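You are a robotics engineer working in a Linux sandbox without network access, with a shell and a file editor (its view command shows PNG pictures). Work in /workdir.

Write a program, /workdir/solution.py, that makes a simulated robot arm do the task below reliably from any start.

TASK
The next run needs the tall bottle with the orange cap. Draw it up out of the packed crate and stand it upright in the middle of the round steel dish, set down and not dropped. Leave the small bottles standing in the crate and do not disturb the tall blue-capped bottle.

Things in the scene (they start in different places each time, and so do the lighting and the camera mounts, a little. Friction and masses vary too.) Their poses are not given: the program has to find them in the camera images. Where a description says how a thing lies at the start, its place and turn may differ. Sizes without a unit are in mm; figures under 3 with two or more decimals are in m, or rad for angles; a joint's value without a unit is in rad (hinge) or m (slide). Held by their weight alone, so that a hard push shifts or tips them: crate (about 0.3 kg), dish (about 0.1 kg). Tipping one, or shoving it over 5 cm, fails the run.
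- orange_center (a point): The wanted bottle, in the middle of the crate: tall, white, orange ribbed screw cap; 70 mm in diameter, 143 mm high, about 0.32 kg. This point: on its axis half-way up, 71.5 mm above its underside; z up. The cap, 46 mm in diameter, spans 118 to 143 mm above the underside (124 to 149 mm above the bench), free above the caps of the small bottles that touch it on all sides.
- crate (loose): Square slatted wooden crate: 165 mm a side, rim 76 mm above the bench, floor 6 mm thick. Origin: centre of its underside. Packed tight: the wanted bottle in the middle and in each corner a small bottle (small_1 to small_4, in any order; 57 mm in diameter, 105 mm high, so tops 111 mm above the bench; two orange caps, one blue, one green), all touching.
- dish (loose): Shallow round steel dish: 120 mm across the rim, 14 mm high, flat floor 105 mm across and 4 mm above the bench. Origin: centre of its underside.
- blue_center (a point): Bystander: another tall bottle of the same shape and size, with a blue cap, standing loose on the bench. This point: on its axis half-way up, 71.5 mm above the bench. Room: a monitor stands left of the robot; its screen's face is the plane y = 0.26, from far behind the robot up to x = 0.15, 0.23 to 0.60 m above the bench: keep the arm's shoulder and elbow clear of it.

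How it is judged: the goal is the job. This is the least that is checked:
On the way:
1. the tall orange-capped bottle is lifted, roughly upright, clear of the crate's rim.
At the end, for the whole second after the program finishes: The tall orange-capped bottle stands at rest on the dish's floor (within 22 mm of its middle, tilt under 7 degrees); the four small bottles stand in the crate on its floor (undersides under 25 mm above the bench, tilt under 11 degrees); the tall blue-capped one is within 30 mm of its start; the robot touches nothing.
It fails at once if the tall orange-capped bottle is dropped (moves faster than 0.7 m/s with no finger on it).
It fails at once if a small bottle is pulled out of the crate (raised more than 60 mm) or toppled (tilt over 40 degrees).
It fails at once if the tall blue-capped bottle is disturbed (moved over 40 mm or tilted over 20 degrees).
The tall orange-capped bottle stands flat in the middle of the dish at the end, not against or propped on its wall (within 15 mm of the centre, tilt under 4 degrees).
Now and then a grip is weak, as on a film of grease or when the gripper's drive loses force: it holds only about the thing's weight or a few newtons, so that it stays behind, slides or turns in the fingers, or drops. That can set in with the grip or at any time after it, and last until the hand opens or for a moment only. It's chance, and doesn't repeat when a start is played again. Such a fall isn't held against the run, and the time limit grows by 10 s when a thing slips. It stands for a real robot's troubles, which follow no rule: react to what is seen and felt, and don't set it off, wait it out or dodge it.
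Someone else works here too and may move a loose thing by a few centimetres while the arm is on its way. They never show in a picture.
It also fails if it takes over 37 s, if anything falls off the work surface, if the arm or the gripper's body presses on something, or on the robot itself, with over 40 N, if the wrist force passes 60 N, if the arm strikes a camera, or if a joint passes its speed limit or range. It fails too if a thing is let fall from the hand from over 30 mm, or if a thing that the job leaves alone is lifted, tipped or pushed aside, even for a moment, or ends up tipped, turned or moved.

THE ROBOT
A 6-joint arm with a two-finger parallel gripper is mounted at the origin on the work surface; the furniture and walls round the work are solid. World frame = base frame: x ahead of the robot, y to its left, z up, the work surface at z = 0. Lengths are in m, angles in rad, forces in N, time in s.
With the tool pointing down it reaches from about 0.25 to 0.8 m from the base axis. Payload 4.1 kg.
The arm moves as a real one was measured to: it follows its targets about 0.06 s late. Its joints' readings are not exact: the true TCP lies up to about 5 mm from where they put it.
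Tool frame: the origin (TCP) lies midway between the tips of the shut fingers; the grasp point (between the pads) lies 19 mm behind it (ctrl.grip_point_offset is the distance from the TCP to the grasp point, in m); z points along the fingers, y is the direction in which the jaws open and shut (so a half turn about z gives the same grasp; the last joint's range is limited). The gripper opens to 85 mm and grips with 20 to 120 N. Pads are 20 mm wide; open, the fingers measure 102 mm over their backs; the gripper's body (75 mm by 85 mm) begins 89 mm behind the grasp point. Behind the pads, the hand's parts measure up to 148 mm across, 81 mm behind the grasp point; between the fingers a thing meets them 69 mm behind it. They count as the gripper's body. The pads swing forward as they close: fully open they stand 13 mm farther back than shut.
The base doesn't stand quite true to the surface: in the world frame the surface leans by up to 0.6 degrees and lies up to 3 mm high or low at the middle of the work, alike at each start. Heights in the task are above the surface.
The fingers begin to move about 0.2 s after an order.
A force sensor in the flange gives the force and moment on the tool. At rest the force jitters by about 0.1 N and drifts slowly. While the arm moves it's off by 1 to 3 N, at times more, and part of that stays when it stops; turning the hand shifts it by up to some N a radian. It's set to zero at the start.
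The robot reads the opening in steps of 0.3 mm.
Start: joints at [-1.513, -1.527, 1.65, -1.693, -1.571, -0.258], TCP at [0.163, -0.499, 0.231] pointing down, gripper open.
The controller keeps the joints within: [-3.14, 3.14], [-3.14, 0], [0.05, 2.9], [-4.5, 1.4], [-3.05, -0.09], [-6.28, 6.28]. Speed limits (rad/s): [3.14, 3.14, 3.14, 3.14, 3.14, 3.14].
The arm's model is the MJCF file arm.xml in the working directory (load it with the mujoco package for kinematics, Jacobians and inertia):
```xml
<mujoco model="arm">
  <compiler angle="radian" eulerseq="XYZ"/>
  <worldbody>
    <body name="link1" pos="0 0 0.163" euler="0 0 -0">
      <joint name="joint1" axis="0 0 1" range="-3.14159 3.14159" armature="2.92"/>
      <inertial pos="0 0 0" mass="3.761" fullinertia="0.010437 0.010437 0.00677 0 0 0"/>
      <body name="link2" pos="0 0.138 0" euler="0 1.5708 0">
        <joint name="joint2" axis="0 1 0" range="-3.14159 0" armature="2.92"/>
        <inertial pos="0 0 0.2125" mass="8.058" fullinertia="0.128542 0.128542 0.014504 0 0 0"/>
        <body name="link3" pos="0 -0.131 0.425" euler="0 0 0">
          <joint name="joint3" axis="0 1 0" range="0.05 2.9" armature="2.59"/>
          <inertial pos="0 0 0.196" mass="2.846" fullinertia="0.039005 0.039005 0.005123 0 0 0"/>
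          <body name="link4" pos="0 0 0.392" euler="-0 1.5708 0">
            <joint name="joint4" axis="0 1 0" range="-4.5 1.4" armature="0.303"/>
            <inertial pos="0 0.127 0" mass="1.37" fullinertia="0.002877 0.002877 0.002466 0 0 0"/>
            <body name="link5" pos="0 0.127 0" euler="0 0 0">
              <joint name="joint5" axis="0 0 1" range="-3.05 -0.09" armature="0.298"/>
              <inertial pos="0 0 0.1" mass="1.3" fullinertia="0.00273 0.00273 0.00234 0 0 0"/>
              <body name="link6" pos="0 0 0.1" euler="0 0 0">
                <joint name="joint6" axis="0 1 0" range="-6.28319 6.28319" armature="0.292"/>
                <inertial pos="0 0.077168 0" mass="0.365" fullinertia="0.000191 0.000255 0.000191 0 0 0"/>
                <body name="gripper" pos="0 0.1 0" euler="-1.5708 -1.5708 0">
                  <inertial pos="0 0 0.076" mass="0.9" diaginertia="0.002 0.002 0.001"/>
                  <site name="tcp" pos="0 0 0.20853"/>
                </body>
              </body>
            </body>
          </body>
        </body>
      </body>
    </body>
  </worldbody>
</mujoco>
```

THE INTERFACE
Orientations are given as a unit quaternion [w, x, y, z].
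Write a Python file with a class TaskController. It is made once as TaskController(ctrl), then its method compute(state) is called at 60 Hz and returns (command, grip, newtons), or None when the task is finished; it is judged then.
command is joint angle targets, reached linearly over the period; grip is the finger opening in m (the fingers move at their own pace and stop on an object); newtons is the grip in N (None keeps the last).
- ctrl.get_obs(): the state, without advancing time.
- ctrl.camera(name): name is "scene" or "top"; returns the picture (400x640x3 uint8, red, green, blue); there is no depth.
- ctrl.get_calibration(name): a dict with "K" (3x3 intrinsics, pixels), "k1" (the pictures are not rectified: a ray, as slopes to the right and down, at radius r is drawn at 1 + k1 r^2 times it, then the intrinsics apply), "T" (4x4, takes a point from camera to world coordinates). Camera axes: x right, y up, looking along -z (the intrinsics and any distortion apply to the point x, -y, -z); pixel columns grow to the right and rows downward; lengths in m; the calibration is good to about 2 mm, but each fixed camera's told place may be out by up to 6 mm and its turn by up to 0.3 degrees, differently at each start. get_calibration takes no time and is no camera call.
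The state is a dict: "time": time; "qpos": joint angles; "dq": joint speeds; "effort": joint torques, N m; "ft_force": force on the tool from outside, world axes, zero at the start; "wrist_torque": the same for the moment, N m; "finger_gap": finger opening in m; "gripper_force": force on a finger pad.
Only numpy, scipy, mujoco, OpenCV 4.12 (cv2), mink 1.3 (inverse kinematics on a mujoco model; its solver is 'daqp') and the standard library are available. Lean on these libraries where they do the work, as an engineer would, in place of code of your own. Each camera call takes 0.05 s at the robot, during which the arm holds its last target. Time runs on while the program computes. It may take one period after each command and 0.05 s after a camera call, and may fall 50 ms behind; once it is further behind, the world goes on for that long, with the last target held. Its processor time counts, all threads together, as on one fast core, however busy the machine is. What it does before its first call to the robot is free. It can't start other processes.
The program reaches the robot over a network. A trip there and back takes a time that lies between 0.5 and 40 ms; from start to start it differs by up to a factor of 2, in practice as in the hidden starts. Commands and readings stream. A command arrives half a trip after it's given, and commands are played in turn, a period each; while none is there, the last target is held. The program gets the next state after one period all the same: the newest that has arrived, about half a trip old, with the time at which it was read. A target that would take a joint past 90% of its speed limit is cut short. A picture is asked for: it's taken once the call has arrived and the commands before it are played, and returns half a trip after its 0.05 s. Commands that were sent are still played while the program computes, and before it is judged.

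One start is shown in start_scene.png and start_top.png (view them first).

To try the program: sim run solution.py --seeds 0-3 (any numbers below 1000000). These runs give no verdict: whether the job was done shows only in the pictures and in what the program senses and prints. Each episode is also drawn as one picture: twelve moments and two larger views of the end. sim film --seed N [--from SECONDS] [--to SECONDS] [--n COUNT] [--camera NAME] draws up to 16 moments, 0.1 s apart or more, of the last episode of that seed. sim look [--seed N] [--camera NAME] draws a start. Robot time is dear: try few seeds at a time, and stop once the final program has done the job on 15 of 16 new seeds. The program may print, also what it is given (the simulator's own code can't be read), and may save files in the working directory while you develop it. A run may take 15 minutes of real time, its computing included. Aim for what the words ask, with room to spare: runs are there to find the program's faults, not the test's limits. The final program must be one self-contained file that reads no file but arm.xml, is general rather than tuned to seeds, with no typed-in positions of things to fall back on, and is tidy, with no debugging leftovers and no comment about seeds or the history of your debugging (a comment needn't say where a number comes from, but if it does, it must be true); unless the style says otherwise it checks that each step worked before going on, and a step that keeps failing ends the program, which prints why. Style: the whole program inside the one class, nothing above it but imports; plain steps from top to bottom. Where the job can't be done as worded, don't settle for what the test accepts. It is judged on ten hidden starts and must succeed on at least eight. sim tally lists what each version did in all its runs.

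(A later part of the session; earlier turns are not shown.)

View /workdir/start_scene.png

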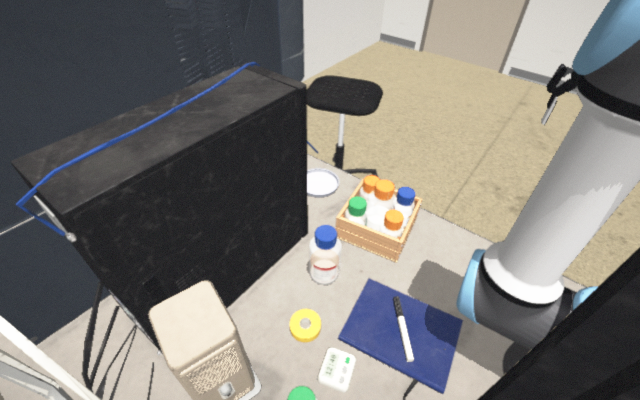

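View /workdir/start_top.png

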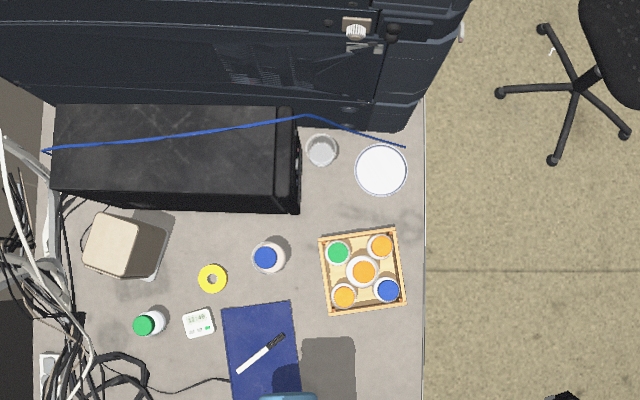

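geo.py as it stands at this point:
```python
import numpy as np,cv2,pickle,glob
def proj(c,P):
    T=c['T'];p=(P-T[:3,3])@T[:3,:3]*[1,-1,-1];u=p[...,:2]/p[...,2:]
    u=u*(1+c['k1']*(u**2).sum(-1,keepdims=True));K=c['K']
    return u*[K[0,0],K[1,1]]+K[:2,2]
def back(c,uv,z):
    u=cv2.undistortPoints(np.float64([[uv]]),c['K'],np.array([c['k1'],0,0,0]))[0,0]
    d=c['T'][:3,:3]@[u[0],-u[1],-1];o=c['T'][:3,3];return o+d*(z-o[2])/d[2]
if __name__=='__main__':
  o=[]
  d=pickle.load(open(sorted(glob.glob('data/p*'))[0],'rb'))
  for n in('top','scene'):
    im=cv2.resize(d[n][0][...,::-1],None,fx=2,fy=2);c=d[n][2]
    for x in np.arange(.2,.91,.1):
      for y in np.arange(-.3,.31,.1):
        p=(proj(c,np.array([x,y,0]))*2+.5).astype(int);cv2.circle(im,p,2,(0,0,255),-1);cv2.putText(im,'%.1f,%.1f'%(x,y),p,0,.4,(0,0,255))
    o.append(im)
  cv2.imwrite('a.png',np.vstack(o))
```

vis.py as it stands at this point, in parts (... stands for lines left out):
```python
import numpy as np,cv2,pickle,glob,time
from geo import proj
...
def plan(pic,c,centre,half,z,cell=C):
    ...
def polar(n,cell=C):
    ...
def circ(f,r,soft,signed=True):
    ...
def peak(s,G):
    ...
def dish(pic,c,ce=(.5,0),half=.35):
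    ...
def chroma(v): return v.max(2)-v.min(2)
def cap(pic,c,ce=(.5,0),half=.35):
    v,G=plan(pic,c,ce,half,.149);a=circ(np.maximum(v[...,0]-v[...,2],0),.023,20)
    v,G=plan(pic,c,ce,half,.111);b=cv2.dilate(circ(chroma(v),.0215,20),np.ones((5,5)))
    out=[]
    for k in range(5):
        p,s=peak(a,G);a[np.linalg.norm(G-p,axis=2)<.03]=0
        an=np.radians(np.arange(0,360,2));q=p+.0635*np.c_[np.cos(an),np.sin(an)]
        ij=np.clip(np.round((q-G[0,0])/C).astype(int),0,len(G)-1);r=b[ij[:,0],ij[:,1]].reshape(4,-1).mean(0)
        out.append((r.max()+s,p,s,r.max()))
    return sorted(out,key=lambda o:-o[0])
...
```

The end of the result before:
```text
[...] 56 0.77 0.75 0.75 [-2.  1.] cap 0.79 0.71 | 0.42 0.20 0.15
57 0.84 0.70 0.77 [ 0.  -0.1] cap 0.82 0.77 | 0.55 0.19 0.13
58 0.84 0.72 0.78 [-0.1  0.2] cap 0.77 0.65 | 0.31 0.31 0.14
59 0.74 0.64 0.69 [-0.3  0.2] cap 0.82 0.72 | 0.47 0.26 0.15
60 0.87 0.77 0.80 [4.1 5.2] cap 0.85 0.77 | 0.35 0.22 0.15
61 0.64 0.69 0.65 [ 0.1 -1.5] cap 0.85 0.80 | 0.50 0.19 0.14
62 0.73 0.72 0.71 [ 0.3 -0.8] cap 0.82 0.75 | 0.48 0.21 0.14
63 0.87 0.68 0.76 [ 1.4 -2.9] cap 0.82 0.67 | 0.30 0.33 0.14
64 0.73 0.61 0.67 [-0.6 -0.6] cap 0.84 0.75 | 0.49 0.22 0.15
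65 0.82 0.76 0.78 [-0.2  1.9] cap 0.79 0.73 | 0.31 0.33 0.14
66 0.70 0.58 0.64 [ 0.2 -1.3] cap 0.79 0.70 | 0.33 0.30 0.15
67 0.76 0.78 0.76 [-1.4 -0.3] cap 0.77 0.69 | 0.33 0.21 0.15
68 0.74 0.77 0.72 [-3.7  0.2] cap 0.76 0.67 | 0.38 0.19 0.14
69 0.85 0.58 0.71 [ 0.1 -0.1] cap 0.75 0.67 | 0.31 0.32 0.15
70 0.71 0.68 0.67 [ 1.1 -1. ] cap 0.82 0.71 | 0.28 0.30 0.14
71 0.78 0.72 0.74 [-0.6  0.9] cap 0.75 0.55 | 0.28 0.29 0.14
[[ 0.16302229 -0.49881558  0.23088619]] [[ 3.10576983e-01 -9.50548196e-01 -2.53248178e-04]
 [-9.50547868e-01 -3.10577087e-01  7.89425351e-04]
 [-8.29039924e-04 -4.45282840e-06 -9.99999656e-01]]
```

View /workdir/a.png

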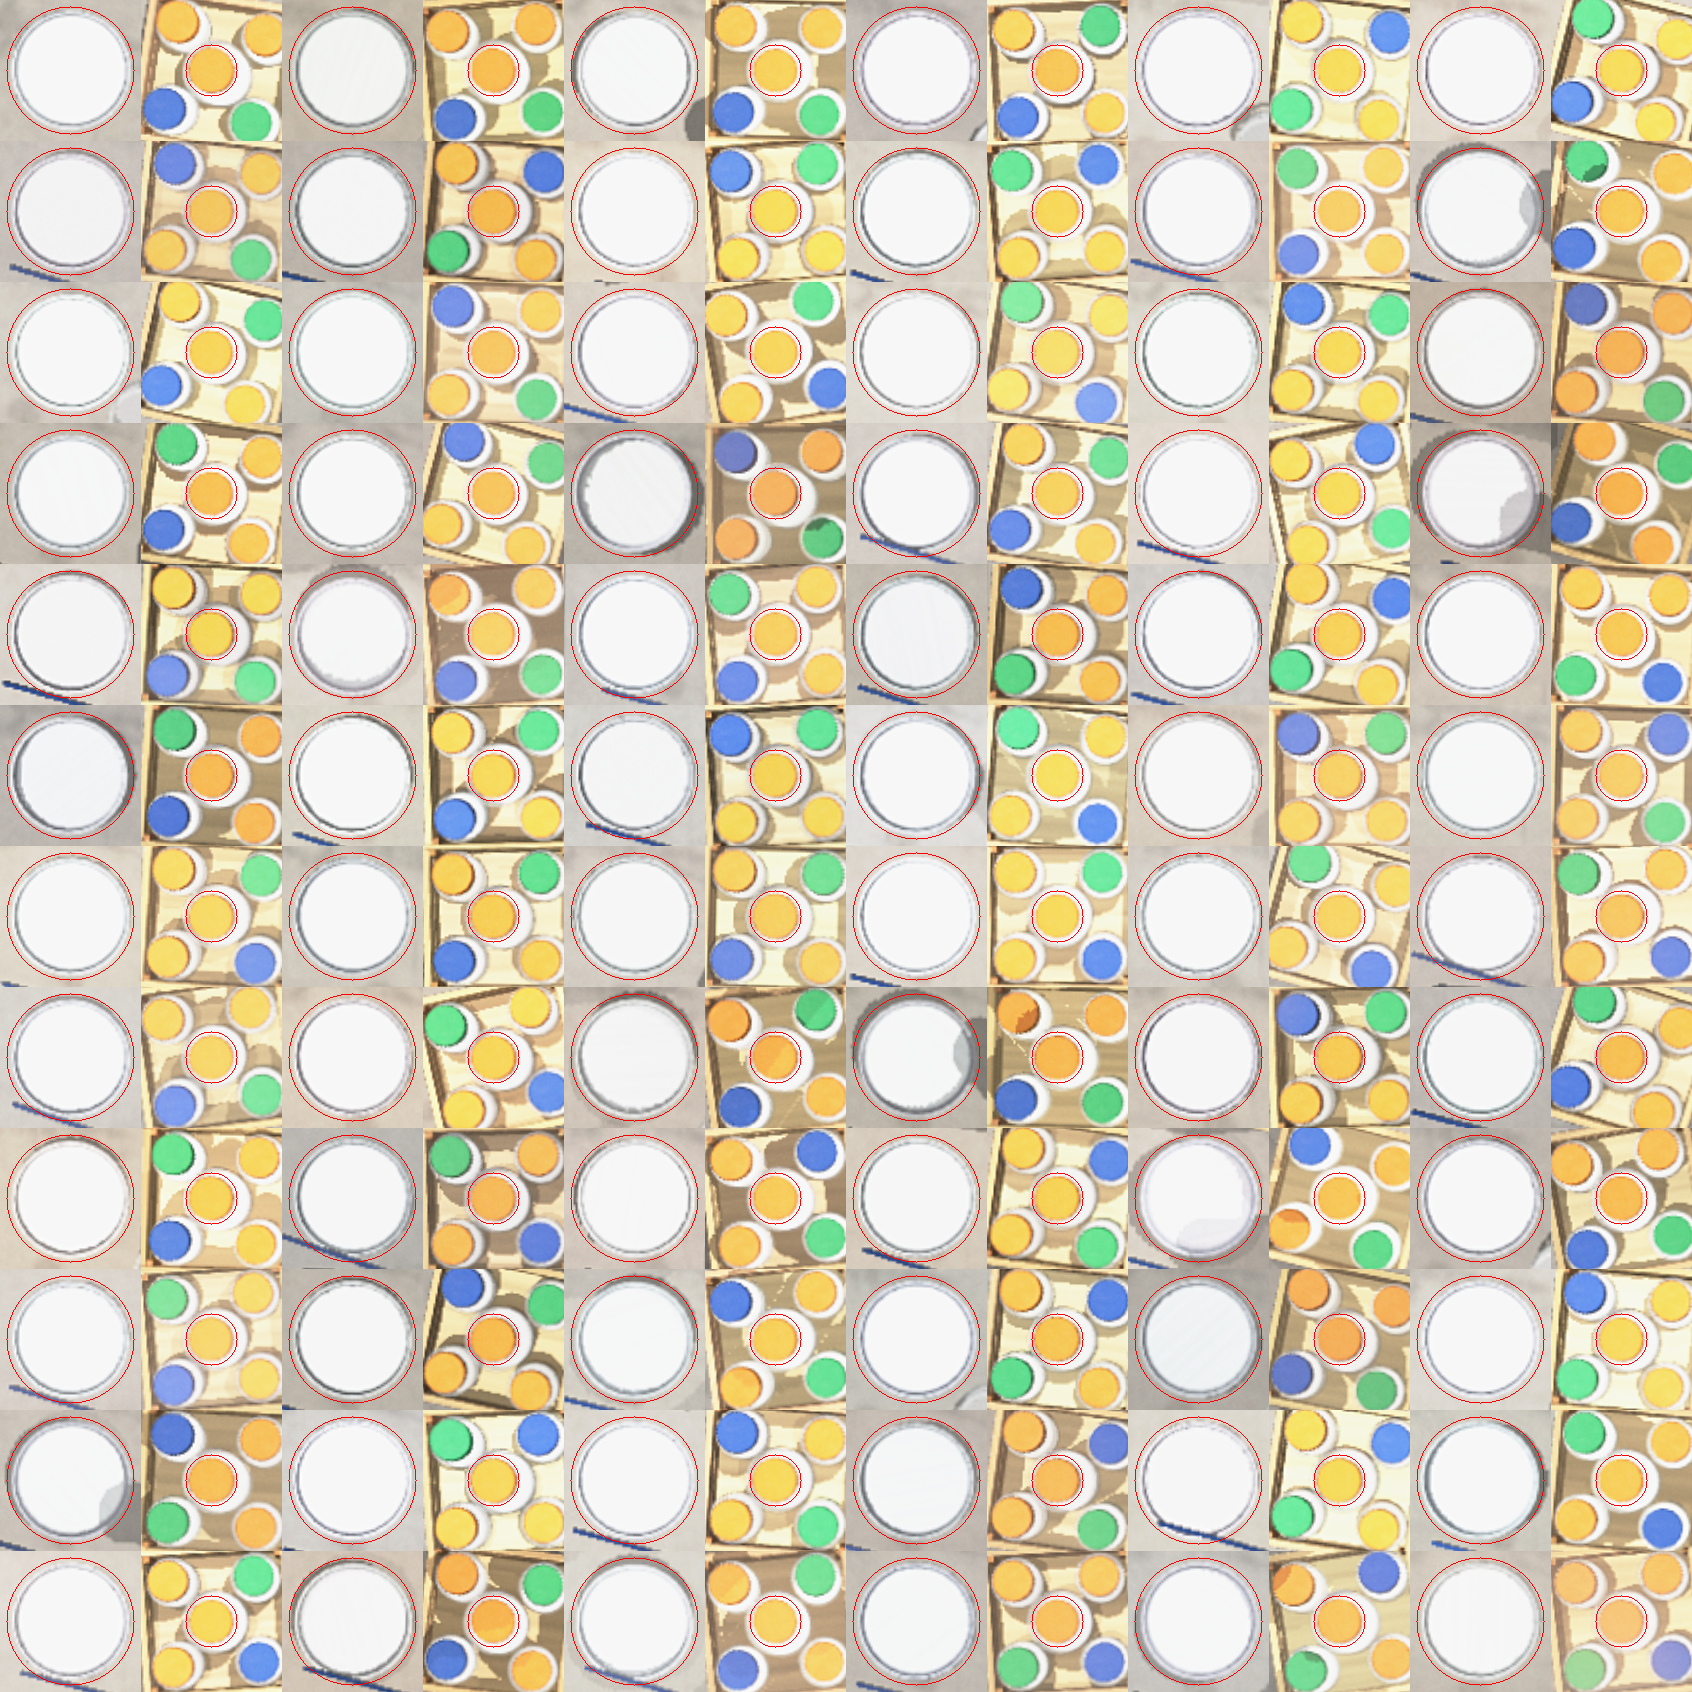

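```bash
cd /workdir; cat > solution.py <<'E'
import cv2
import mink
import mujoco
import numpy as np


class TaskController:
    DT = 1 / 60
    CELL = 0.002
    CAP_RADIUS = 0.023
    BOTTLE_HEIGHT = 0.143
    CRATE_FLOOR = 0.006
    SMALL_TOP = 0.111
    DISH_FLOOR = 0.004
    OPEN = 0.085
    GRIP_HEIGHT = 0.119

    def __init__(self, ctrl):
        cv2.setNumThreads(1)
        self.ctrl = ctrl
        self.arm = mink.Configuration(mujoco.MjModel.from_xml_path("arm.xml"))
        self.tcp_task = mink.FrameTask("tcp", "site", position_cost=1.0, orientation_cost=0.5)
        self.gap, self.newtons = self.OPEN, 80
        self.steps = self.run()

    def compute(self, state):
        self.state = state
        return next(self.steps, None)

    def run(self):
        self.arm.update(self.state["qpos"])
        pose = self.arm.get_transform_frame_to_world("tcp", "site").as_matrix()
        self.pos, self.yaw = pose[:3, 3], np.arctan2(-pose[1, 1], -pose[0, 1])
        cap, yaw = self.find_cap(self.shoot("top"), (0.5, 0), 0.35)
        self.shoot("scene")
        yield from self.move([*(cap + (-0.04, -0.17)), 0.2], 0.4, yaw + np.pi / 2)
        yield from self.wait(0.1)
        view = self.shoot("top"); self.shoot("scene")
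        cap2, yaw = self.find_cap(view, cap, 0.18)
        dish = self.find_dish(view, (0.5, 0), 0.35)
        print(cap, cap2, yaw, dish)
        cap = cap2
        yield from self.move([*cap, 0.175], 0.3, yaw + np.pi / 2)
        self.shoot("top"); self.shoot("scene")
        yield from self.move([*cap, self.CRATE_FLOOR + self.GRIP_HEIGHT + .004], 0.1)
        self.shoot("scene")
        yield from self.centre_jaws()
        yield from self.move(self.pos, 0.1, yaw)
        yield from self.centre_jaws()
        yield from self.move(self.pos - (0, 0, .004), 0.1)
        offset = self.pos[:2] - cap
        self.gap = 0
        yield from self.wait(1.0)
        self.shoot("scene")
        print(offset, self.state["finger_gap"], self.state["ft_force"])
        yield from self.move(self.pos + (0, 0, 0.135), 0.15)
        dish = self.find_dish(self.shoot("top"), dish, 0.15); self.shoot("scene")
        yield from self.move([*(dish + offset), self.pos[2]], 0.25)
        self.shoot("top"); self.shoot("scene")
        z = self.DISH_FLOOR + self.GRIP_HEIGHT
        yield from self.move([*(dish + offset), z + 0.03], 0.2)
        self.shoot("top"); self.shoot("scene")
        base = yield from self.wait(0.3)
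        while self.pos[2] > z - 0.01 and self.state["ft_force"][2] - base[2] < 3:
            self.pos = self.pos - (0, 0, 0.015 * self.DT)
            yield self.command()
        print("down", self.pos[2] - z)
        yield from self.wait(0.3)
        self.shoot("scene")
        self.gap = self.OPEN
        yield from self.wait(0.7)
        yield from self.move([*self.pos[:2], 0.2], 0.2)
        yield from self.move(self.pos + (-0.12, -0.17, 0), 0.4)
        self.shoot("top"); self.shoot("scene")

    def centre_jaws(self):
        jaw = np.array([np.cos(self.yaw), np.sin(self.yaw), 0])
        self.gap = 0.080
        yield from self.wait(0.15)
        base = yield from self.wait(0.15)
        while self.state["finger_gap"] > 0.047 and self.gap > 0.035:
            self.gap -= 0.025 * self.DT
            yield self.command()
            push = (self.state["ft_force"] - base) @ jaw
            if abs(push) > 0.6:
                break
        shift = np.sign(push) * (self.state["finger_gap"] / 2 - self.CAP_RADIUS)
        print("shift", shift, push)
        self.gap = 0.080
        yield from self.move(self.pos + shift * jaw, 0.1)

    def command(self):
        c, s = np.cos(self.yaw), np.sin(self.yaw)
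        down = mink.SO3.from_matrix(np.array([[s, -c, 0], [-c, -s, 0], [0, 0, -1]]))
        self.tcp_task.set_target(mink.SE3.from_rotation_and_translation(down, self.pos))
        for _ in range(2):
            speed = mink.solve_ik(self.arm, [self.tcp_task], self.DT, "daqp", damping=1e-6)
            self.arm.integrate_inplace(speed, self.DT)
        return self.arm.q, self.gap, self.newtons

    def wait(self, seconds):
        forces = []
        for _ in range(round(seconds / self.DT)):
            yield self.command()
            forces.append(self.state["ft_force"])
        return np.mean(forces, axis=0)

    def move(self, goal, speed, yaw=None):
        start, start_yaw = self.pos, self.yaw
        way = np.asarray(goal) - start
        turn = 0 if yaw is None else yaw - start_yaw
        seconds = max(1.875 * np.linalg.norm(way) / speed, 1.875 * abs(turn) / 2.4, 0.3)
        for t in np.linspace(0, 1, round(seconds / self.DT) + 1)[1:]:
            share = t ** 3 * (10 - 15 * t + 6 * t * t)
            self.pos, self.yaw = start + share * way, start_yaw + share * turn
            yield self.command()

    def shoot(self, name):
        return self.ctrl.camera(name), self.ctrl.get_calibration(name)

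    def find_cap(self, view, c, half):
        import vis
        k = vis.cap(*view, c, half)[0]
        return k[1], k[4]

    def find_dish(self, view, c, half):
        import vis
        return vis.dish(*view, c, half)[2][0]
E
sed -i 's/out.append((r.max()+s,p,s,r.max()))/out.append((r.max()+s,p,s,r.max(),an[r.argmax()]-np.pi\/4))/' vis.py
cat > logtail.py <<'E'

import pickle as _pk, time as _tm
_Base=TaskController
class TaskController(_Base):
    def __init__(s,c):
        super().__init__(c); s._log=[]; s._pics=[]; np.set_printoptions(precision=4,suppress=True)
        s._name='/workdir/data/r%d.pkl'%_tm.time_ns(); print(s._name)
    def shoot(s,n):
        v=super().shoot(n); s._pics.append((s.state['time'],n,v,np.array(s.pos),s.yaw)); return v
    def compute(s,st):
        r=super().compute(st); s._log.append(dict(st,pos=np.array(s.pos),yaw=s.yaw,gap=s.gap))
        if r is None or len(s._log)>=30:
            with open(s._name,'ab') as f: _pk.dump((s._log,s._pics),f)
            s._log=[];s._pics=[]
        return r
E
cat > show.py <<'E'
import pickle,sys,glob,numpy as np,cv2
def load(f):
    L,P=[],[]
    with open(f,'rb') as h:
        while 1:
            try:a,b=pickle.load(h)
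            except EOFError:break
            L+=a;P+=b
    return {k:np.array([l[k] for l in L]) for k in L[0]},P
def plot(L,t0=0,t1=None,W=1600):
    t=L['time'];t1=t1 or t[-1];m=(t>=t0)&(t<=t1);o=[]
    for n,Y in(('F',L['ft_force']),('M',L['wrist_torque']),('gap',np.c_[L['finger_gap'],L['gap'],L['gripper_force']/1e3]),('z',L['pos'][:,2:])):
        H=260 if n=='F' else 130;im=np.full((H,W,3),255,'u1');Y=Y[m];lo,hi=Y.min(),Y.max()+1e-6
        for s in range(int(t0),int(t1)+1):
            x=int((s-t0)/(t1-t0)*W);cv2.line(im,(x,0),(x,H),(220,)*3);cv2.putText(im,str(s),(x,H-2),0,.4,0)
        for v in np.linspace(lo,hi,5):
            y=int(H-12-(v-lo)/(hi-lo)*(H-24));cv2.line(im,(0,y),(W,y),(220,)*3);cv2.putText(im,'%s %.3f'%(n,v),(0,y),0,.4,0)
        for k in range(Y.shape[1]):cv2.polylines(im,[np.c_[(t[m]-t0)/(t1-t0)*W,H-12-(Y[:,k]-lo)/(hi-lo)*(H-24)].astype('i4')],0,[(0,0,255),(0,160,0),(255,0,0)][k])
        o.append(im)
    return np.vstack(o)
def pics(P):
    T=[]
    for t,n,(p,c),*_ in P:
        im=cv2.resize(p[100:340,250:490] if n=='top' else p[100:270,280:450],(320,320),interpolation=cv2.INTER_CUBIC)[...,::-1].copy();cv2.putText(im,'%.1f'%t,(2,14),0,.5,(0,0,255));T.append(im)
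    while len(T)%5:T.append(T[0]*0)
    return np.vstack([np.hstack(T[k:k+5]) for k in range(0,len(T),5)])
if __name__=='__main__':
    f=sys.argv[1];f=sorted(glob.glob('data/r*'))[int(f)] if len(f)<5 else glob.glob('data/r*'+f+'*')[0]
    L,P=load(f);cv2.imwrite('a.png',plot(L,*map(float,sys.argv[2:])));cv2.imwrite('b.png',pics(P))
E
(sed '/^if __name__/,$d' geo.py; sed '/^if __name__/,$d;/^from geo/d' vis.py; echo "vcap,vdish=cap,dish"; sed '/import vis/d;s/vis\./v/' solution.py; cat logtail.py) > dev.py; sim run dev.py --seeds 0-3; python show.py 0
```

View /workdir/a.png

View /workdir/b.png

```text
seed 0: ran (21.81 s, 0.15 s of it while the program computed)
  peaks (forces smoothed over 0.04 s; joint_speed as a share of its limit): {'wrist_N': 17.57, 'joint_speed': 0.75}
  printed:
    /workdir/data/r1799215027367307969.pkl
    [ 0.4126 -0.1496] [ 0.413  -0.1493] -0.19198621771937618 [ 0.5945 -0.1595]
    shift -0.0037865000000000017 -1.1049633673244739
    shift -0.0010920000000000027 -1.7534704006878852
    [-0.0018 -0.0035] 0.041527 [ 0.5487  0.623  14.9003]
    down -0.0005000000000000282
seed 1: ran (21.18 s, 0.15 s of it while the program computed)
  peaks (forces smoothed over 0.04 s; joint_speed as a share of its limit): {'wrist_N': 16.6, 'joint_speed': 0.75}
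  printed:
    /workdir/data/r1799215027385062838.pkl
    [ 0.4318 -0.1175] [ 0.4317 -0.1174] 0.01745329251994332 [ 0.6063 -0.1265]
    shift -0.009492500000000001 -1.1324886563706356
    shift 0.004420500000000001 1.741569983720553
    [ 0.0046 -0.0094] 0.041527 [-1.8925  1.8859 14.3816]
    down -0.0005000000000000282
seed 2: ran (21.87 s, 0.14 s of it while the program computed)
  peaks (forces smoothed over 0.04 s; joint_speed as a share of its limit): {'wrist_N': 14.8, 'joint_speed': 0.75}; upsets: ['dish was moved 19 mm at 14.7 s']
  printed:
    /workdir/data/r1799215027365639659.pkl
    [ 0.4706 -0.1404] [ 0.4709 -0.1405] -0.08726646259971649 [ 0.6441 -0.1708]
    shift -0.003945000000000001 -1.2726523299234787
    shift -0.0025185 -0.9778885939008272
    [-0.0029 -0.0037] 0.041527 [-0.827   0.7817 12.9825]
    down -0.0005000000000000282
seed 3: ran (22.02 s, 0.16 s of it while the program computed)
  peaks (forces smoothed over 0.04 s; joint_speed as a share of its limit): {'wrist_N': 15.18, 'joint_speed': 0.75}; upsets: ['dish was moved 25 mm at 2.6 s']
  printed:
    /workdir/data/r1799215027365642649.pkl
    [ 0.4398 -0.1375] [ 0.4397 -0.1373] -0.01745329251994332 [ 0.6237 -0.138 ]
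    shift 0.0025185 1.0343603674415105
    shift 0.0010920000000000027 0.6425926841914656
    [0.0011 0.0025] 0.041527 [-1.1414  0.9715 12.6843]
    down -0.0005000000000000282
seed 0 drawn, picture: /workdir/pics/film_6_0.png
seed 1 drawn, picture: /workdir/pics/film_6_1.png
seed 2 drawn, picture: /workdir/pics/film_6_2.png
seed 3 drawn, picture: /workdir/pics/film_6_3.png
4 run
```

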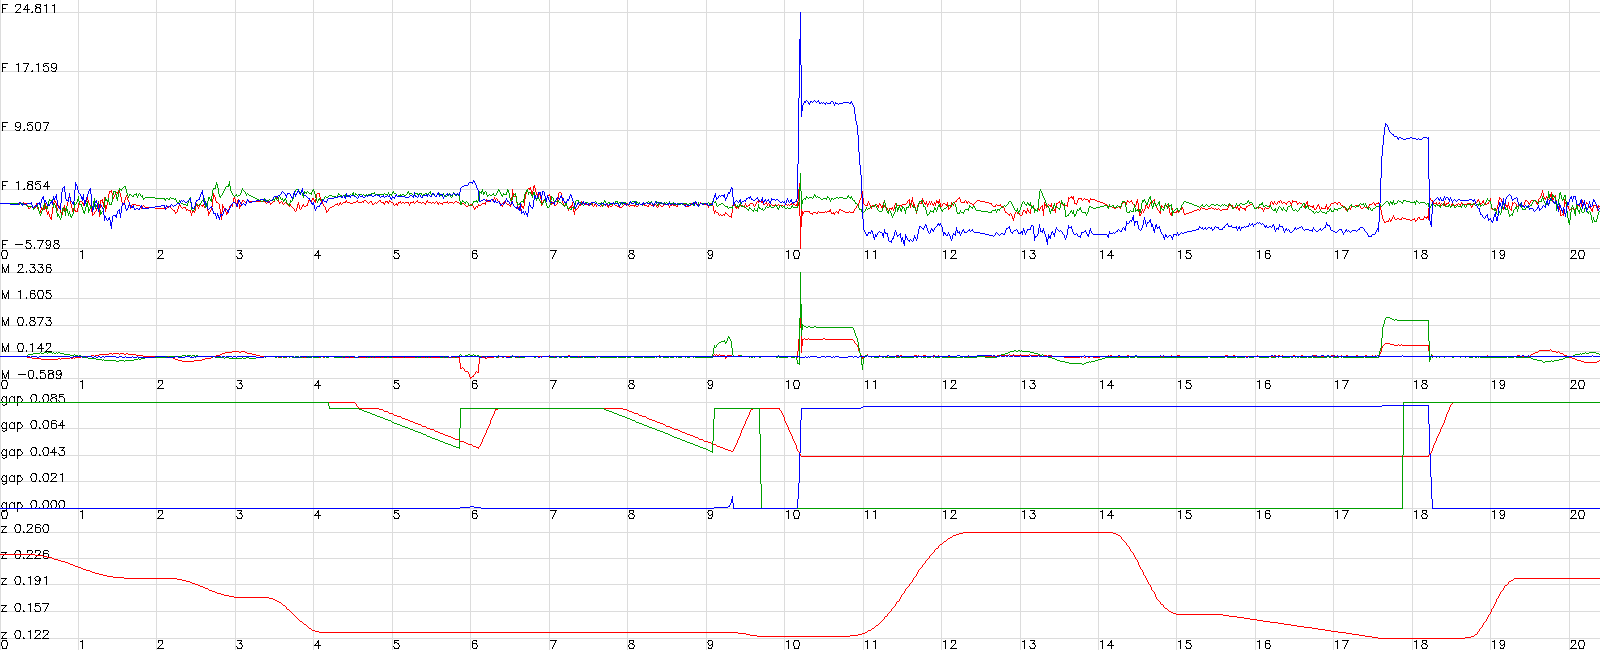

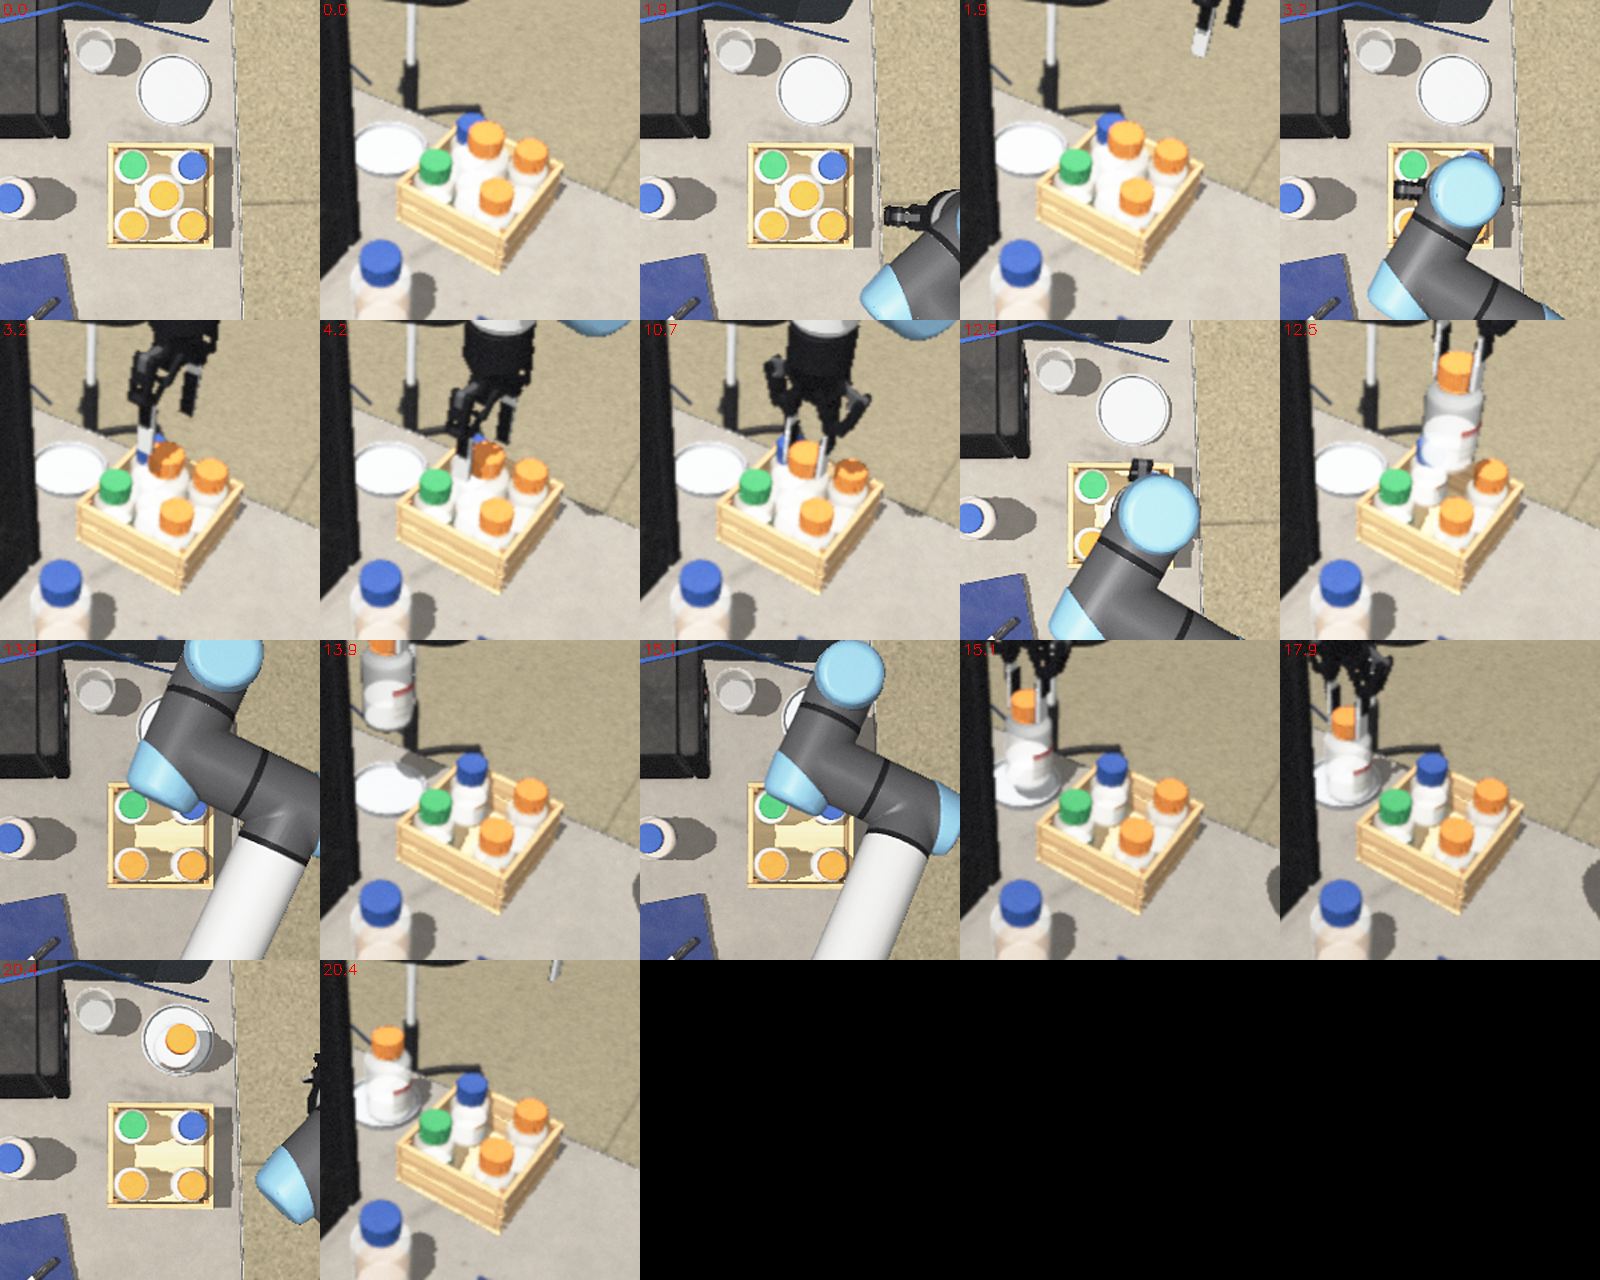

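```bash
cd /workdir; cat > t1.py <<'E'
from show import *; from vis import *
np.set_printoptions(precision=2,suppress=True,linewidth=160)
def dm(pic,c,ce,half):
    v,G=plan(pic,c,ce,half,.004);a=circ(v.min(2),.0525,6)
    v,G=plan(pic,c,ce,half,.014);b=circ(v.min(2),.060,4,False)
    return (a+b)/2,G,v
O=[]
for f in sorted(glob.glob('data/r*')):
    L,P=load(f)
    d0=dish(*P[7][2])[2][0];s,G,v=dm(*P[8][2],d0,.12);ds,sc=peak(s,G);off=ds-d0
    print(f,'scene off',off*1e3,sc);row=[]
    for k in(7,9,11):
        a,G,va=dm(*P[k][2],d0,.12);b,_,vb=dm(*P[k+1][2],d0+off,.12)
        print('  ',[((peak(x,G)[0]-d0)*1e3,round(float(x.max()),2)) for x in(a,b,a+b)])
    row=[va[...,::-1],vb[...,::-1]]+[np.dstack([np.clip(x*500,0,255)]*3) for x in(a,b,a+b)];O.append(np.hstack(row))
    e=dish(*P[-2][2],d0,.12)[2];c=max(cap(*P[-2][2],d0,.08),key=lambda o:o[2]);print('  end',(e[0]-d0)*1e3,e[1],'cap',(c[1]-e[0])*1e3,c[2])
cv2.imwrite('a.png',cv2.resize(np.vstack(O).astype('u1'),None,fx=2.5,fy=2.5))
L,P=load(sorted(glob.glob('data/r*'))[1])
t=L['time'];i0=np.argmax(L['gripper_force']>3)
for i in range(len(t)):
  if 0<L['gripper_force'][max(0,i-2):i+3].max() and L['gripper_force'][max(0,i-3):i+1].min()<70: print('%.2f %.1f %.1f %.1f'%(t[i],L['gap'][i]*1e3,L['finger_gap'][i]*1e3,L['gripper_force'][i]),L['ft_force'][i],L['wrist_torque'][i])
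E
python t1.py
```

View /workdir/a.png

```text
data/r1799215027365639659.pkl scene off [ 9.77 -8.62] 0.7560148
   [(array([ 0.43, -0.01]), 0.75), (array([-0.21, -0.27]), 0.77), (array([ 0.03, -0.23]), 1.53)]
   [(array([ 0.44, -0.04]), 0.75), (array([-59.89,  10.03]), 0.27), (array([ 0.66, -0.15]), 0.95)]
   [(array([0.65, 0.35]), 0.71), (array([100.34, -66.58]), 0.39), (array([1.41, 0.3 ]), 0.79)]
  end [ 26.29 -17.62] 0.62275225 cap [-17.75   8.1 ] 0.8579099
data/r1799215027365642649.pkl scene off [-2.66 -6.23] 0.70680606
   [(array([-0.16, -3.22]), 0.52), (array([-0.31, -0.09]), 0.74), (array([-0.26, -0.24]), 1.26)]
   [(array([-0.03, -0.4 ]), 0.5), (array([ 95.57, -45.87]), 0.52), (array([-2.06, -2.52]), 0.53)]
   [(array([ 0.14, -0.04]), 0.4), (array([ 69.58, -33.46]), 0.6), (array([ 68.34, -33.55]), 0.52)]
  end [-2.66 -6.22] 0.7108695 cap [-0.75  0.34] 0.85451263
data/r1799215027367307969.pkl scene off [8.16 3.17] 0.7215303
   [(array([ 0.14, -0.07]), 0.8), (array([ 0.14, -0.1 ]), 0.74), (array([ 0.15, -0.09]), 1.54)]
   [(array([ 0.16, -0.16]), 0.8), (array([ 85.87, -99.79]), 0.33), (array([0.25, 0.32]), 1.08)]
   [(array([0.09, 0.56]), 0.74), (array([ 62.18, -70.66]), 0.5), (array([0.07, 0.64]), 0.87)]
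  end [8.21 3.38] 0.69064116 cap [-0.69 -0.82] 0.82777727
data/r1799215027385062838.pkl scene off [-4.69  5.77] 0.78625107
   [(array([-0.21, -0.07]), 0.64), (array([-0.34, -0.04]), 0.8), (array([-0.32, -0.04]), 1.44)]
   [(array([-0.01, -0.05]), 0.64), (array([ 93.58, -66.47]), 0.46), (array([-0.49,  0.44]), 0.78)]
   [(array([-0.15, -0.06]), 0.55), (array([ 66.22, -47.92]), 0.62), (array([ 0.12, -0.08]), 0.6)]
  end [-4.46  5.52] 0.70398307 cap [-2.26  0.26] 0.84244245
5.88 45.4 52.0 0.0 [-1.29  0.06 -0.15] [ 0.    0.01 -0.  ]
5.89 45.0 51.4 0.0 [-1.46  0.11 -0.16] [ 0.01  0.01 -0.01]
5.91 80.0 51.0 0.4 [-1.57  0.85  0.69] [ 0.3   0.01 -0.01]
5.92 80.0 50.7 0.4 [-1.78  0.57  0.71] [ 0.24  0.02 -0.01]
5.94 80.0 50.1 0.3 [-1.33  0.55  0.41] [ 0.2   0.01 -0.01]
5.96 80.0 49.8 0.4 [-1.38  0.34  0.76] [0.21 0.   0.  ]
5.97 80.0 49.5 0.4 [-0.99  0.66  0.79] [ 0.27  0.   -0.01]
5.99 80.0 48.8 0.5 [-1.56  0.96  0.93] [ 0.31 -0.01 -0.01]
6.01 80.0 48.5 0.5 [-1.41  0.9   0.84] [ 0.31 -0.    0.  ]
6.03 80.0 48.2 0.5 [-1.38  0.69  1.11] [ 0.3  -0.01 -0.  ]
6.04 80.0 47.6 0.5 [-1.48  0.63  1.17] [ 0.3  -0.01 -0.  ]
6.06 80.0 47.2 0.5 [-1.59  0.66  1.32] [ 0.32 -0.   -0.01]
6.08 80.0 46.9 0.5 [-1.19  0.58  1.2 ] [ 0.32 -0.01  0.  ]
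6.09 80.0 46.6 0.5 [-1.34  0.85  1.07] [ 0.32 -0.01 -0.  ]
6.11 80.0 46.0 1.0 [-1.26  0.73  1.49] [ 0.27  0.   -0.  ]
6.12 80.0 45.6 4.5 [-1.24  0.91  1.6 ] [ 0.32  0.   -0.  ]
6.14 80.0 45.3 9.1 [-1.16  0.15  1.92] [-0.01  0.   -0.01]
6.16 80.0 46.6 0.0 [-1.21 -0.06 -0.45] [ 0.06  0.02 -0.01]
6.17 80.0 48.8 0.0 [-1.32 -0.09  0.13] [ 0.04  0.02 -0.  ]
6.19 80.0 51.4 0.0 [-0.85  0.08  0.27] [ 0.01  0.01 -0.01]
6.21 80.0 53.9 0.0 [-1.3  -0.44  0.25] [ 0.03  0.01 -0.01]
9.21 42.9 49.5 0.0 [-0.21 -1.05 -0.66] [ 0.01 -0.01 -0.  ]
9.22 42.5 48.8 0.0 [ 0.17 -0.77 -1.09] [ 0.   -0.02 -0.  ]
9.24 42.1 48.5 0.1 [-0.26 -0.96 -0.9 ] [-0.   -0.03  0.  ]
9.26 80.0 48.2 0.4 [ 0.53 -0.82  0.15] [-0.01 -0.27 -0.  ]
9.28 80.0 47.6 0.4 [ 0.32 -1.21 -0.16] [-0.02 -0.24 -0.  ]
9.29 80.0 47.2 0.4 [ 0.44 -1.05  0.21] [-0.03 -0.26 -0.01]
9.31 80.0 46.9 0.4 [ 0.43 -0.89  0.25] [-0.02 -0.27  0.01]
9.32 80.0 46.6 0.6 [ 0.94 -1.02  0.64] [-0.05 -0.41 -0.01]
9.34 80.0 46.0 0.6 [ 0.78 -0.95  0.38] [-0.02 -0.39 -0.  ]
9.36 80.0 45.6 4.2 [ 1.62 -0.83  2.29] [-0.  -0.6 -0. ]
9.38 80.0 45.3 9.0 [ 1.13 -0.53  2.79] [ 0.03 -0.42 -0.  ]
9.39 80.0 45.0 13.9 [ 0.83 -0.78  3.45] [ 0.04 -0.29 -0.  ]
9.41 80.0 44.7 18.9 [ 0.69 -0.3   4.54] [ 0.09 -0.14 -0.  ]
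9.43 80.0 44.4 23.9 [ 0.08 -0.38  5.98] [ 0.13  0.05 -0.  ]
9.44 80.0 44.1 29.0 [-0.15 -0.22  6.9 ] [ 0.2   0.25 -0.02]
9.46 80.0 43.7 34.1 [-0.86 -0.09  8.3 ] [ 0.27  0.5  -0.02]
9.47 80.0 43.4 39.3 [-1.23  0.01  9.65] [ 0.36  0.77 -0.01]
9.49 80.0 43.1 44.6 [-1.85  0.5  11.15] [ 0.47  1.07 -0.03]
9.51 80.0 44.7 20.5 [-0.15 -0.51 -2.65] [0.04 0.04 0.  ]
9.53 80.0 46.6 0.0 [-0.5  -0.88 -1.22] [ 0.03  0.03 -0.01]
9.54 80.0 49.1 0.0 [-0.24 -0.59 -0.73] [ 0.01  0.   -0.01]
10.29 0.0 51.7 0.0 [ 0.13 -0.59 -0.33] [ 0.   -0.02  0.01]
10.31 0.0 49.1 0.0 [-0.08 -0.71 -0.3 ] [ 0.   -0.01  0.01]
10.32 0.0 46.6 1.1 [-0.5  -0.62  0.42] [-0.04 -0.33  0.  ]
10.34 0.0 44.4 25.9 [ 3.06  0.98 16.86] [ 0.59 -0.29 -0.01]
10.36 0.0 42.5 62.0 [-4.89  4.45 25.23] [ 1.58  2.24 -0.02]
10.38 0.0 41.5 79.8 [-0.67 -0.4  11.83] [ 0.16  0.7  -0.05]
10.39 0.0 41.5 79.8 [-1.63  0.96 12.44] [ 0.51  0.94 -0.03]
10.41 0.0 41.5 79.9 [-1.12  1.08 13.12] [ 0.54  0.86 -0.03]
18.38 85.0 42.8 52.2 [ 0.81  0.1  -1.56] [-0.02 -0.1   0.  ]
18.39 85.0 45.0 15.7 [-0.22 -0.79 -2.59] [-0.03  0.05  0.  ]
18.41 85.0 47.2 0.0 [ 0.08 -0.62 -0.67] [ 0.01 -0.02 -0.  ]
18.43 85.0 49.8 0.0 [ 0.05 -0.63 -0.55] [ 0.01 -0.01  0.01]
```

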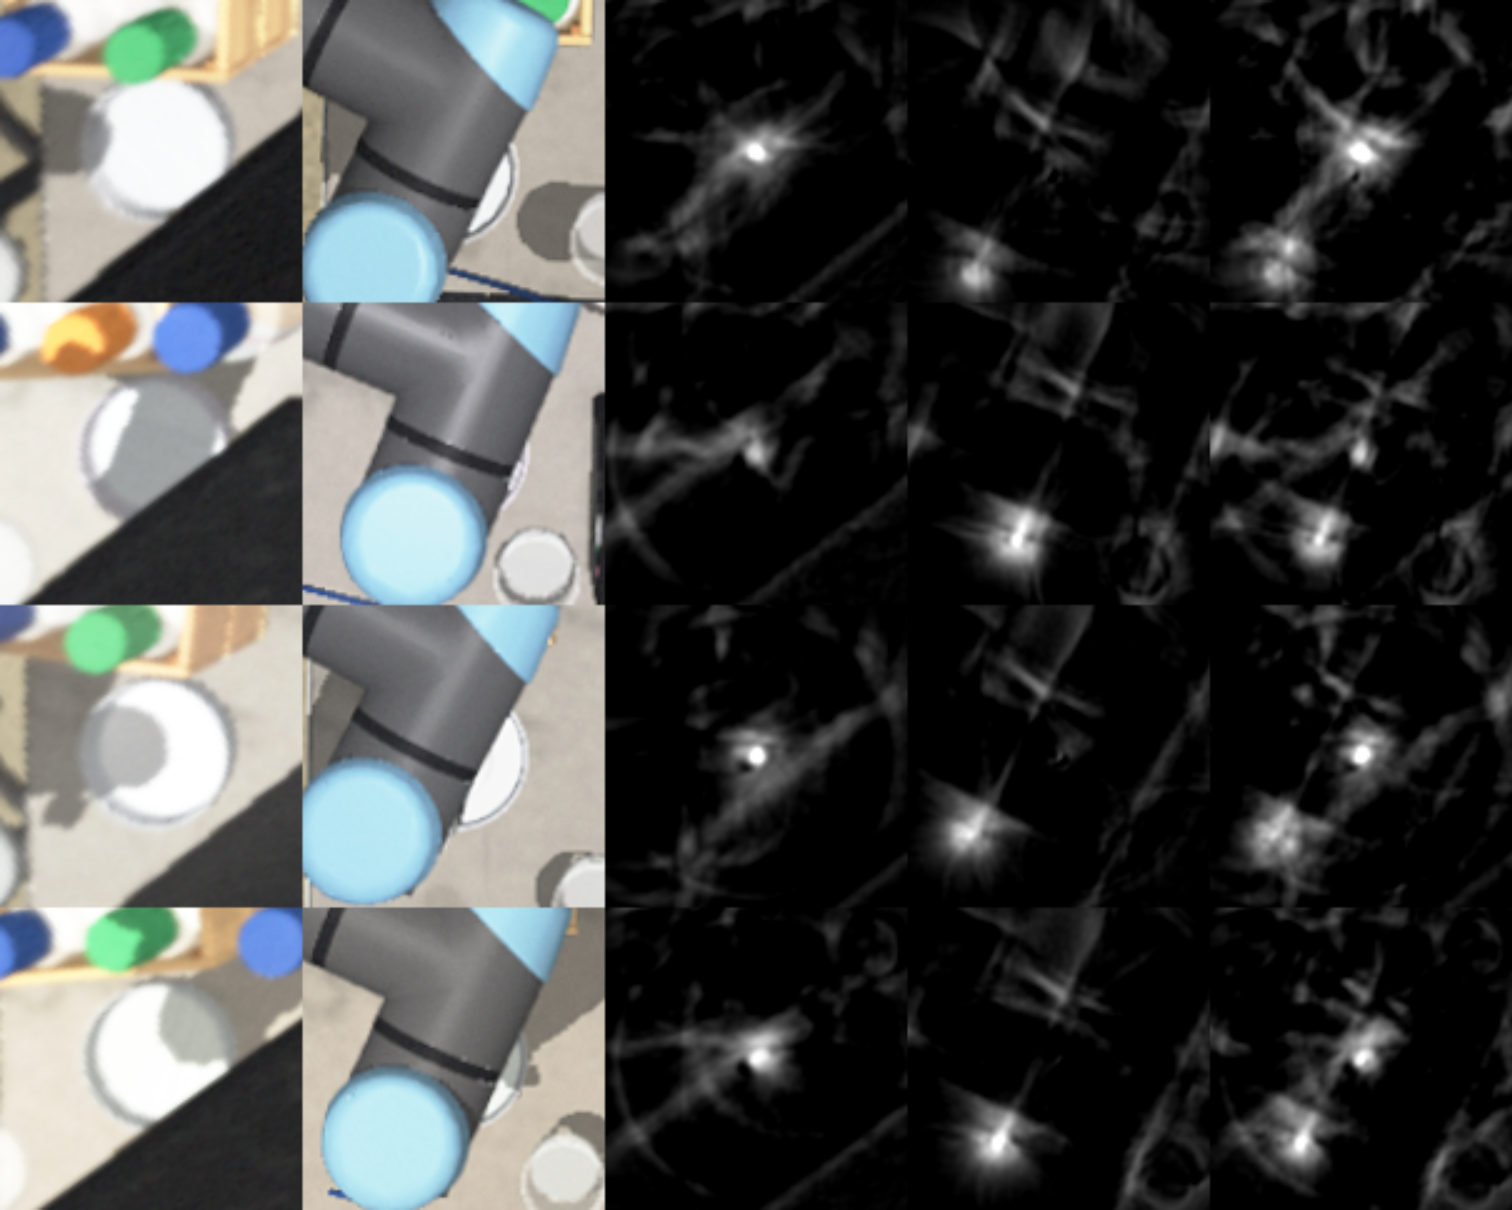

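```bash
cd /workdir; cat > t2.py <<'E'
from show import *; from vis import *
np.set_printoptions(precision=2,suppress=True,linewidth=160)
def dm(pic,c,ce,half):
    v,G=plan(pic,c,ce,half,.004);a=circ(v.min(2),.0525,6)
    v,G=plan(pic,c,ce,half,.014);b=circ(v.min(2),.060,4,False)
    return (a+b)/2,G,v
O=[]
for f in sorted(glob.glob('data/r*')):
    L,P=load(f)
    d0=dish(*P[8][2])[2][0];s,G,v=dm(*P[9][2],d0,.12);ds,sc=peak(s,G);row=[]
    for k in(13,14):
        a,G,va=dm(*P[k][2],ds,.12);print('  ',(peak(a,G)[0]-ds)*1e3,a.max());row+=[va[...,::-1],np.dstack([np.clip(a*500,0,255)]*3)]
    for k in (3,5,7,9,11,13,14):
        p=P[max(k,7)][3];v,G=plan(*P[k][2],p,.12,p[2]+.024)
        a=circ(np.maximum(v[...,0]-v[...,2],0),.023,20);a[np.linalg.norm(G-p[:2],axis=2)>.04]=0
        print('     cap',k,(peak(a,G)[0]-p[:2])*1e3,a.max())
        if k in(5,9,13):row.append(v[...,::-1])
    O.append(np.hstack(row))
    e=dish(*P[-2][2],d0,.12)[2];c=max(cap(*P[-2][2],d0,.08),key=lambda o:o[2]);print('  end',(e[0]-d0)*1e3,e[1],'cap',(c[1]-e[0])*1e3,c[2])
cv2.imwrite('a.png',cv2.resize(np.vstack(O).astype('u1'),None,fx=2,fy=2))
E
python t2.py
```

View /workdir/a.png

```text
   [17.63 96.2 ] 0.22991571
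   [15.88 99.84] 0.23233032
     cap 3 [-7.44 14.27] 0.5790703
     cap 5 [-8.24 14.53] 0.55047846
     cap 7 [-3.52 14.5 ] 0.5033068
     cap 9 [-6.49 17.63] 0.46444112
     cap 11 [-10.01  18.47] 0.44714552
     cap 13 [-9.59 17.29] 0.44207966
     cap 14 [-7.47 15.49] 0.44575393
  end [22.28 43.58] 0.25329915 cap [-66.63 -14.07] 0.5002258
   [-25.36  -2.39] 0.22618718
   [-25.68  -2.48] 0.23001766
     cap 3 [0.02 3.45] 0.67036515
     cap 5 [-7.85 25.53] 0.53660405
     cap 7 [2.33 5.55] 0.47655883
     cap 9 [1.41 5.84] 0.46137112
     cap 11 [-0.57  6.  ] 0.3741104
     cap 13 [-0.53  6.03] 0.36908188
     cap 14 [0.84 5.76] 0.3661123
  end [-42.62 -93.93] 0.26519158 cap [ 36.64 111.14] 0.4508629
   [0.19 0.31] 0.39810383
   [0.2  0.35] 0.40883192
     cap 3 [-7.58  0.4 ] 0.61655974
     cap 5 [-14.29  23.77] 0.5364595
     cap 7 [-4.09  2.43] 0.5193398
     cap 9 [-5.51  2.42] 0.48027623
     cap 11 [-6.54  4.35] 0.43213943
     cap 13 [-7.96  4.56] 0.41439945
     cap 14 [-5.92  2.6 ] 0.4060619
  end [ -10.19 -118.37] 0.26521266 cap [ 19.56 174.46] 0.5370715
   [-1.54  0.1 ] 0.398779
   [-0.04 -1.3 ] 0.44091737
     cap 3 [-0.12  7.53] 0.6534084
     cap 5 [-7.61 29.95] 0.51734906
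     cap 7 [2.16 6.23] 0.5448237
     cap 9 [0.08 8.6 ] 0.50626755
     cap 11 [-2.46  8.5 ] 0.45022708
     cap 13 [-1.79  8.47] 0.44199955
     cap 14 [-0.06  6.24] 0.45248917
  end [ 0.57 -0.6 ] 0.69675565 cap [-2.29  0.37] 0.8622144
```

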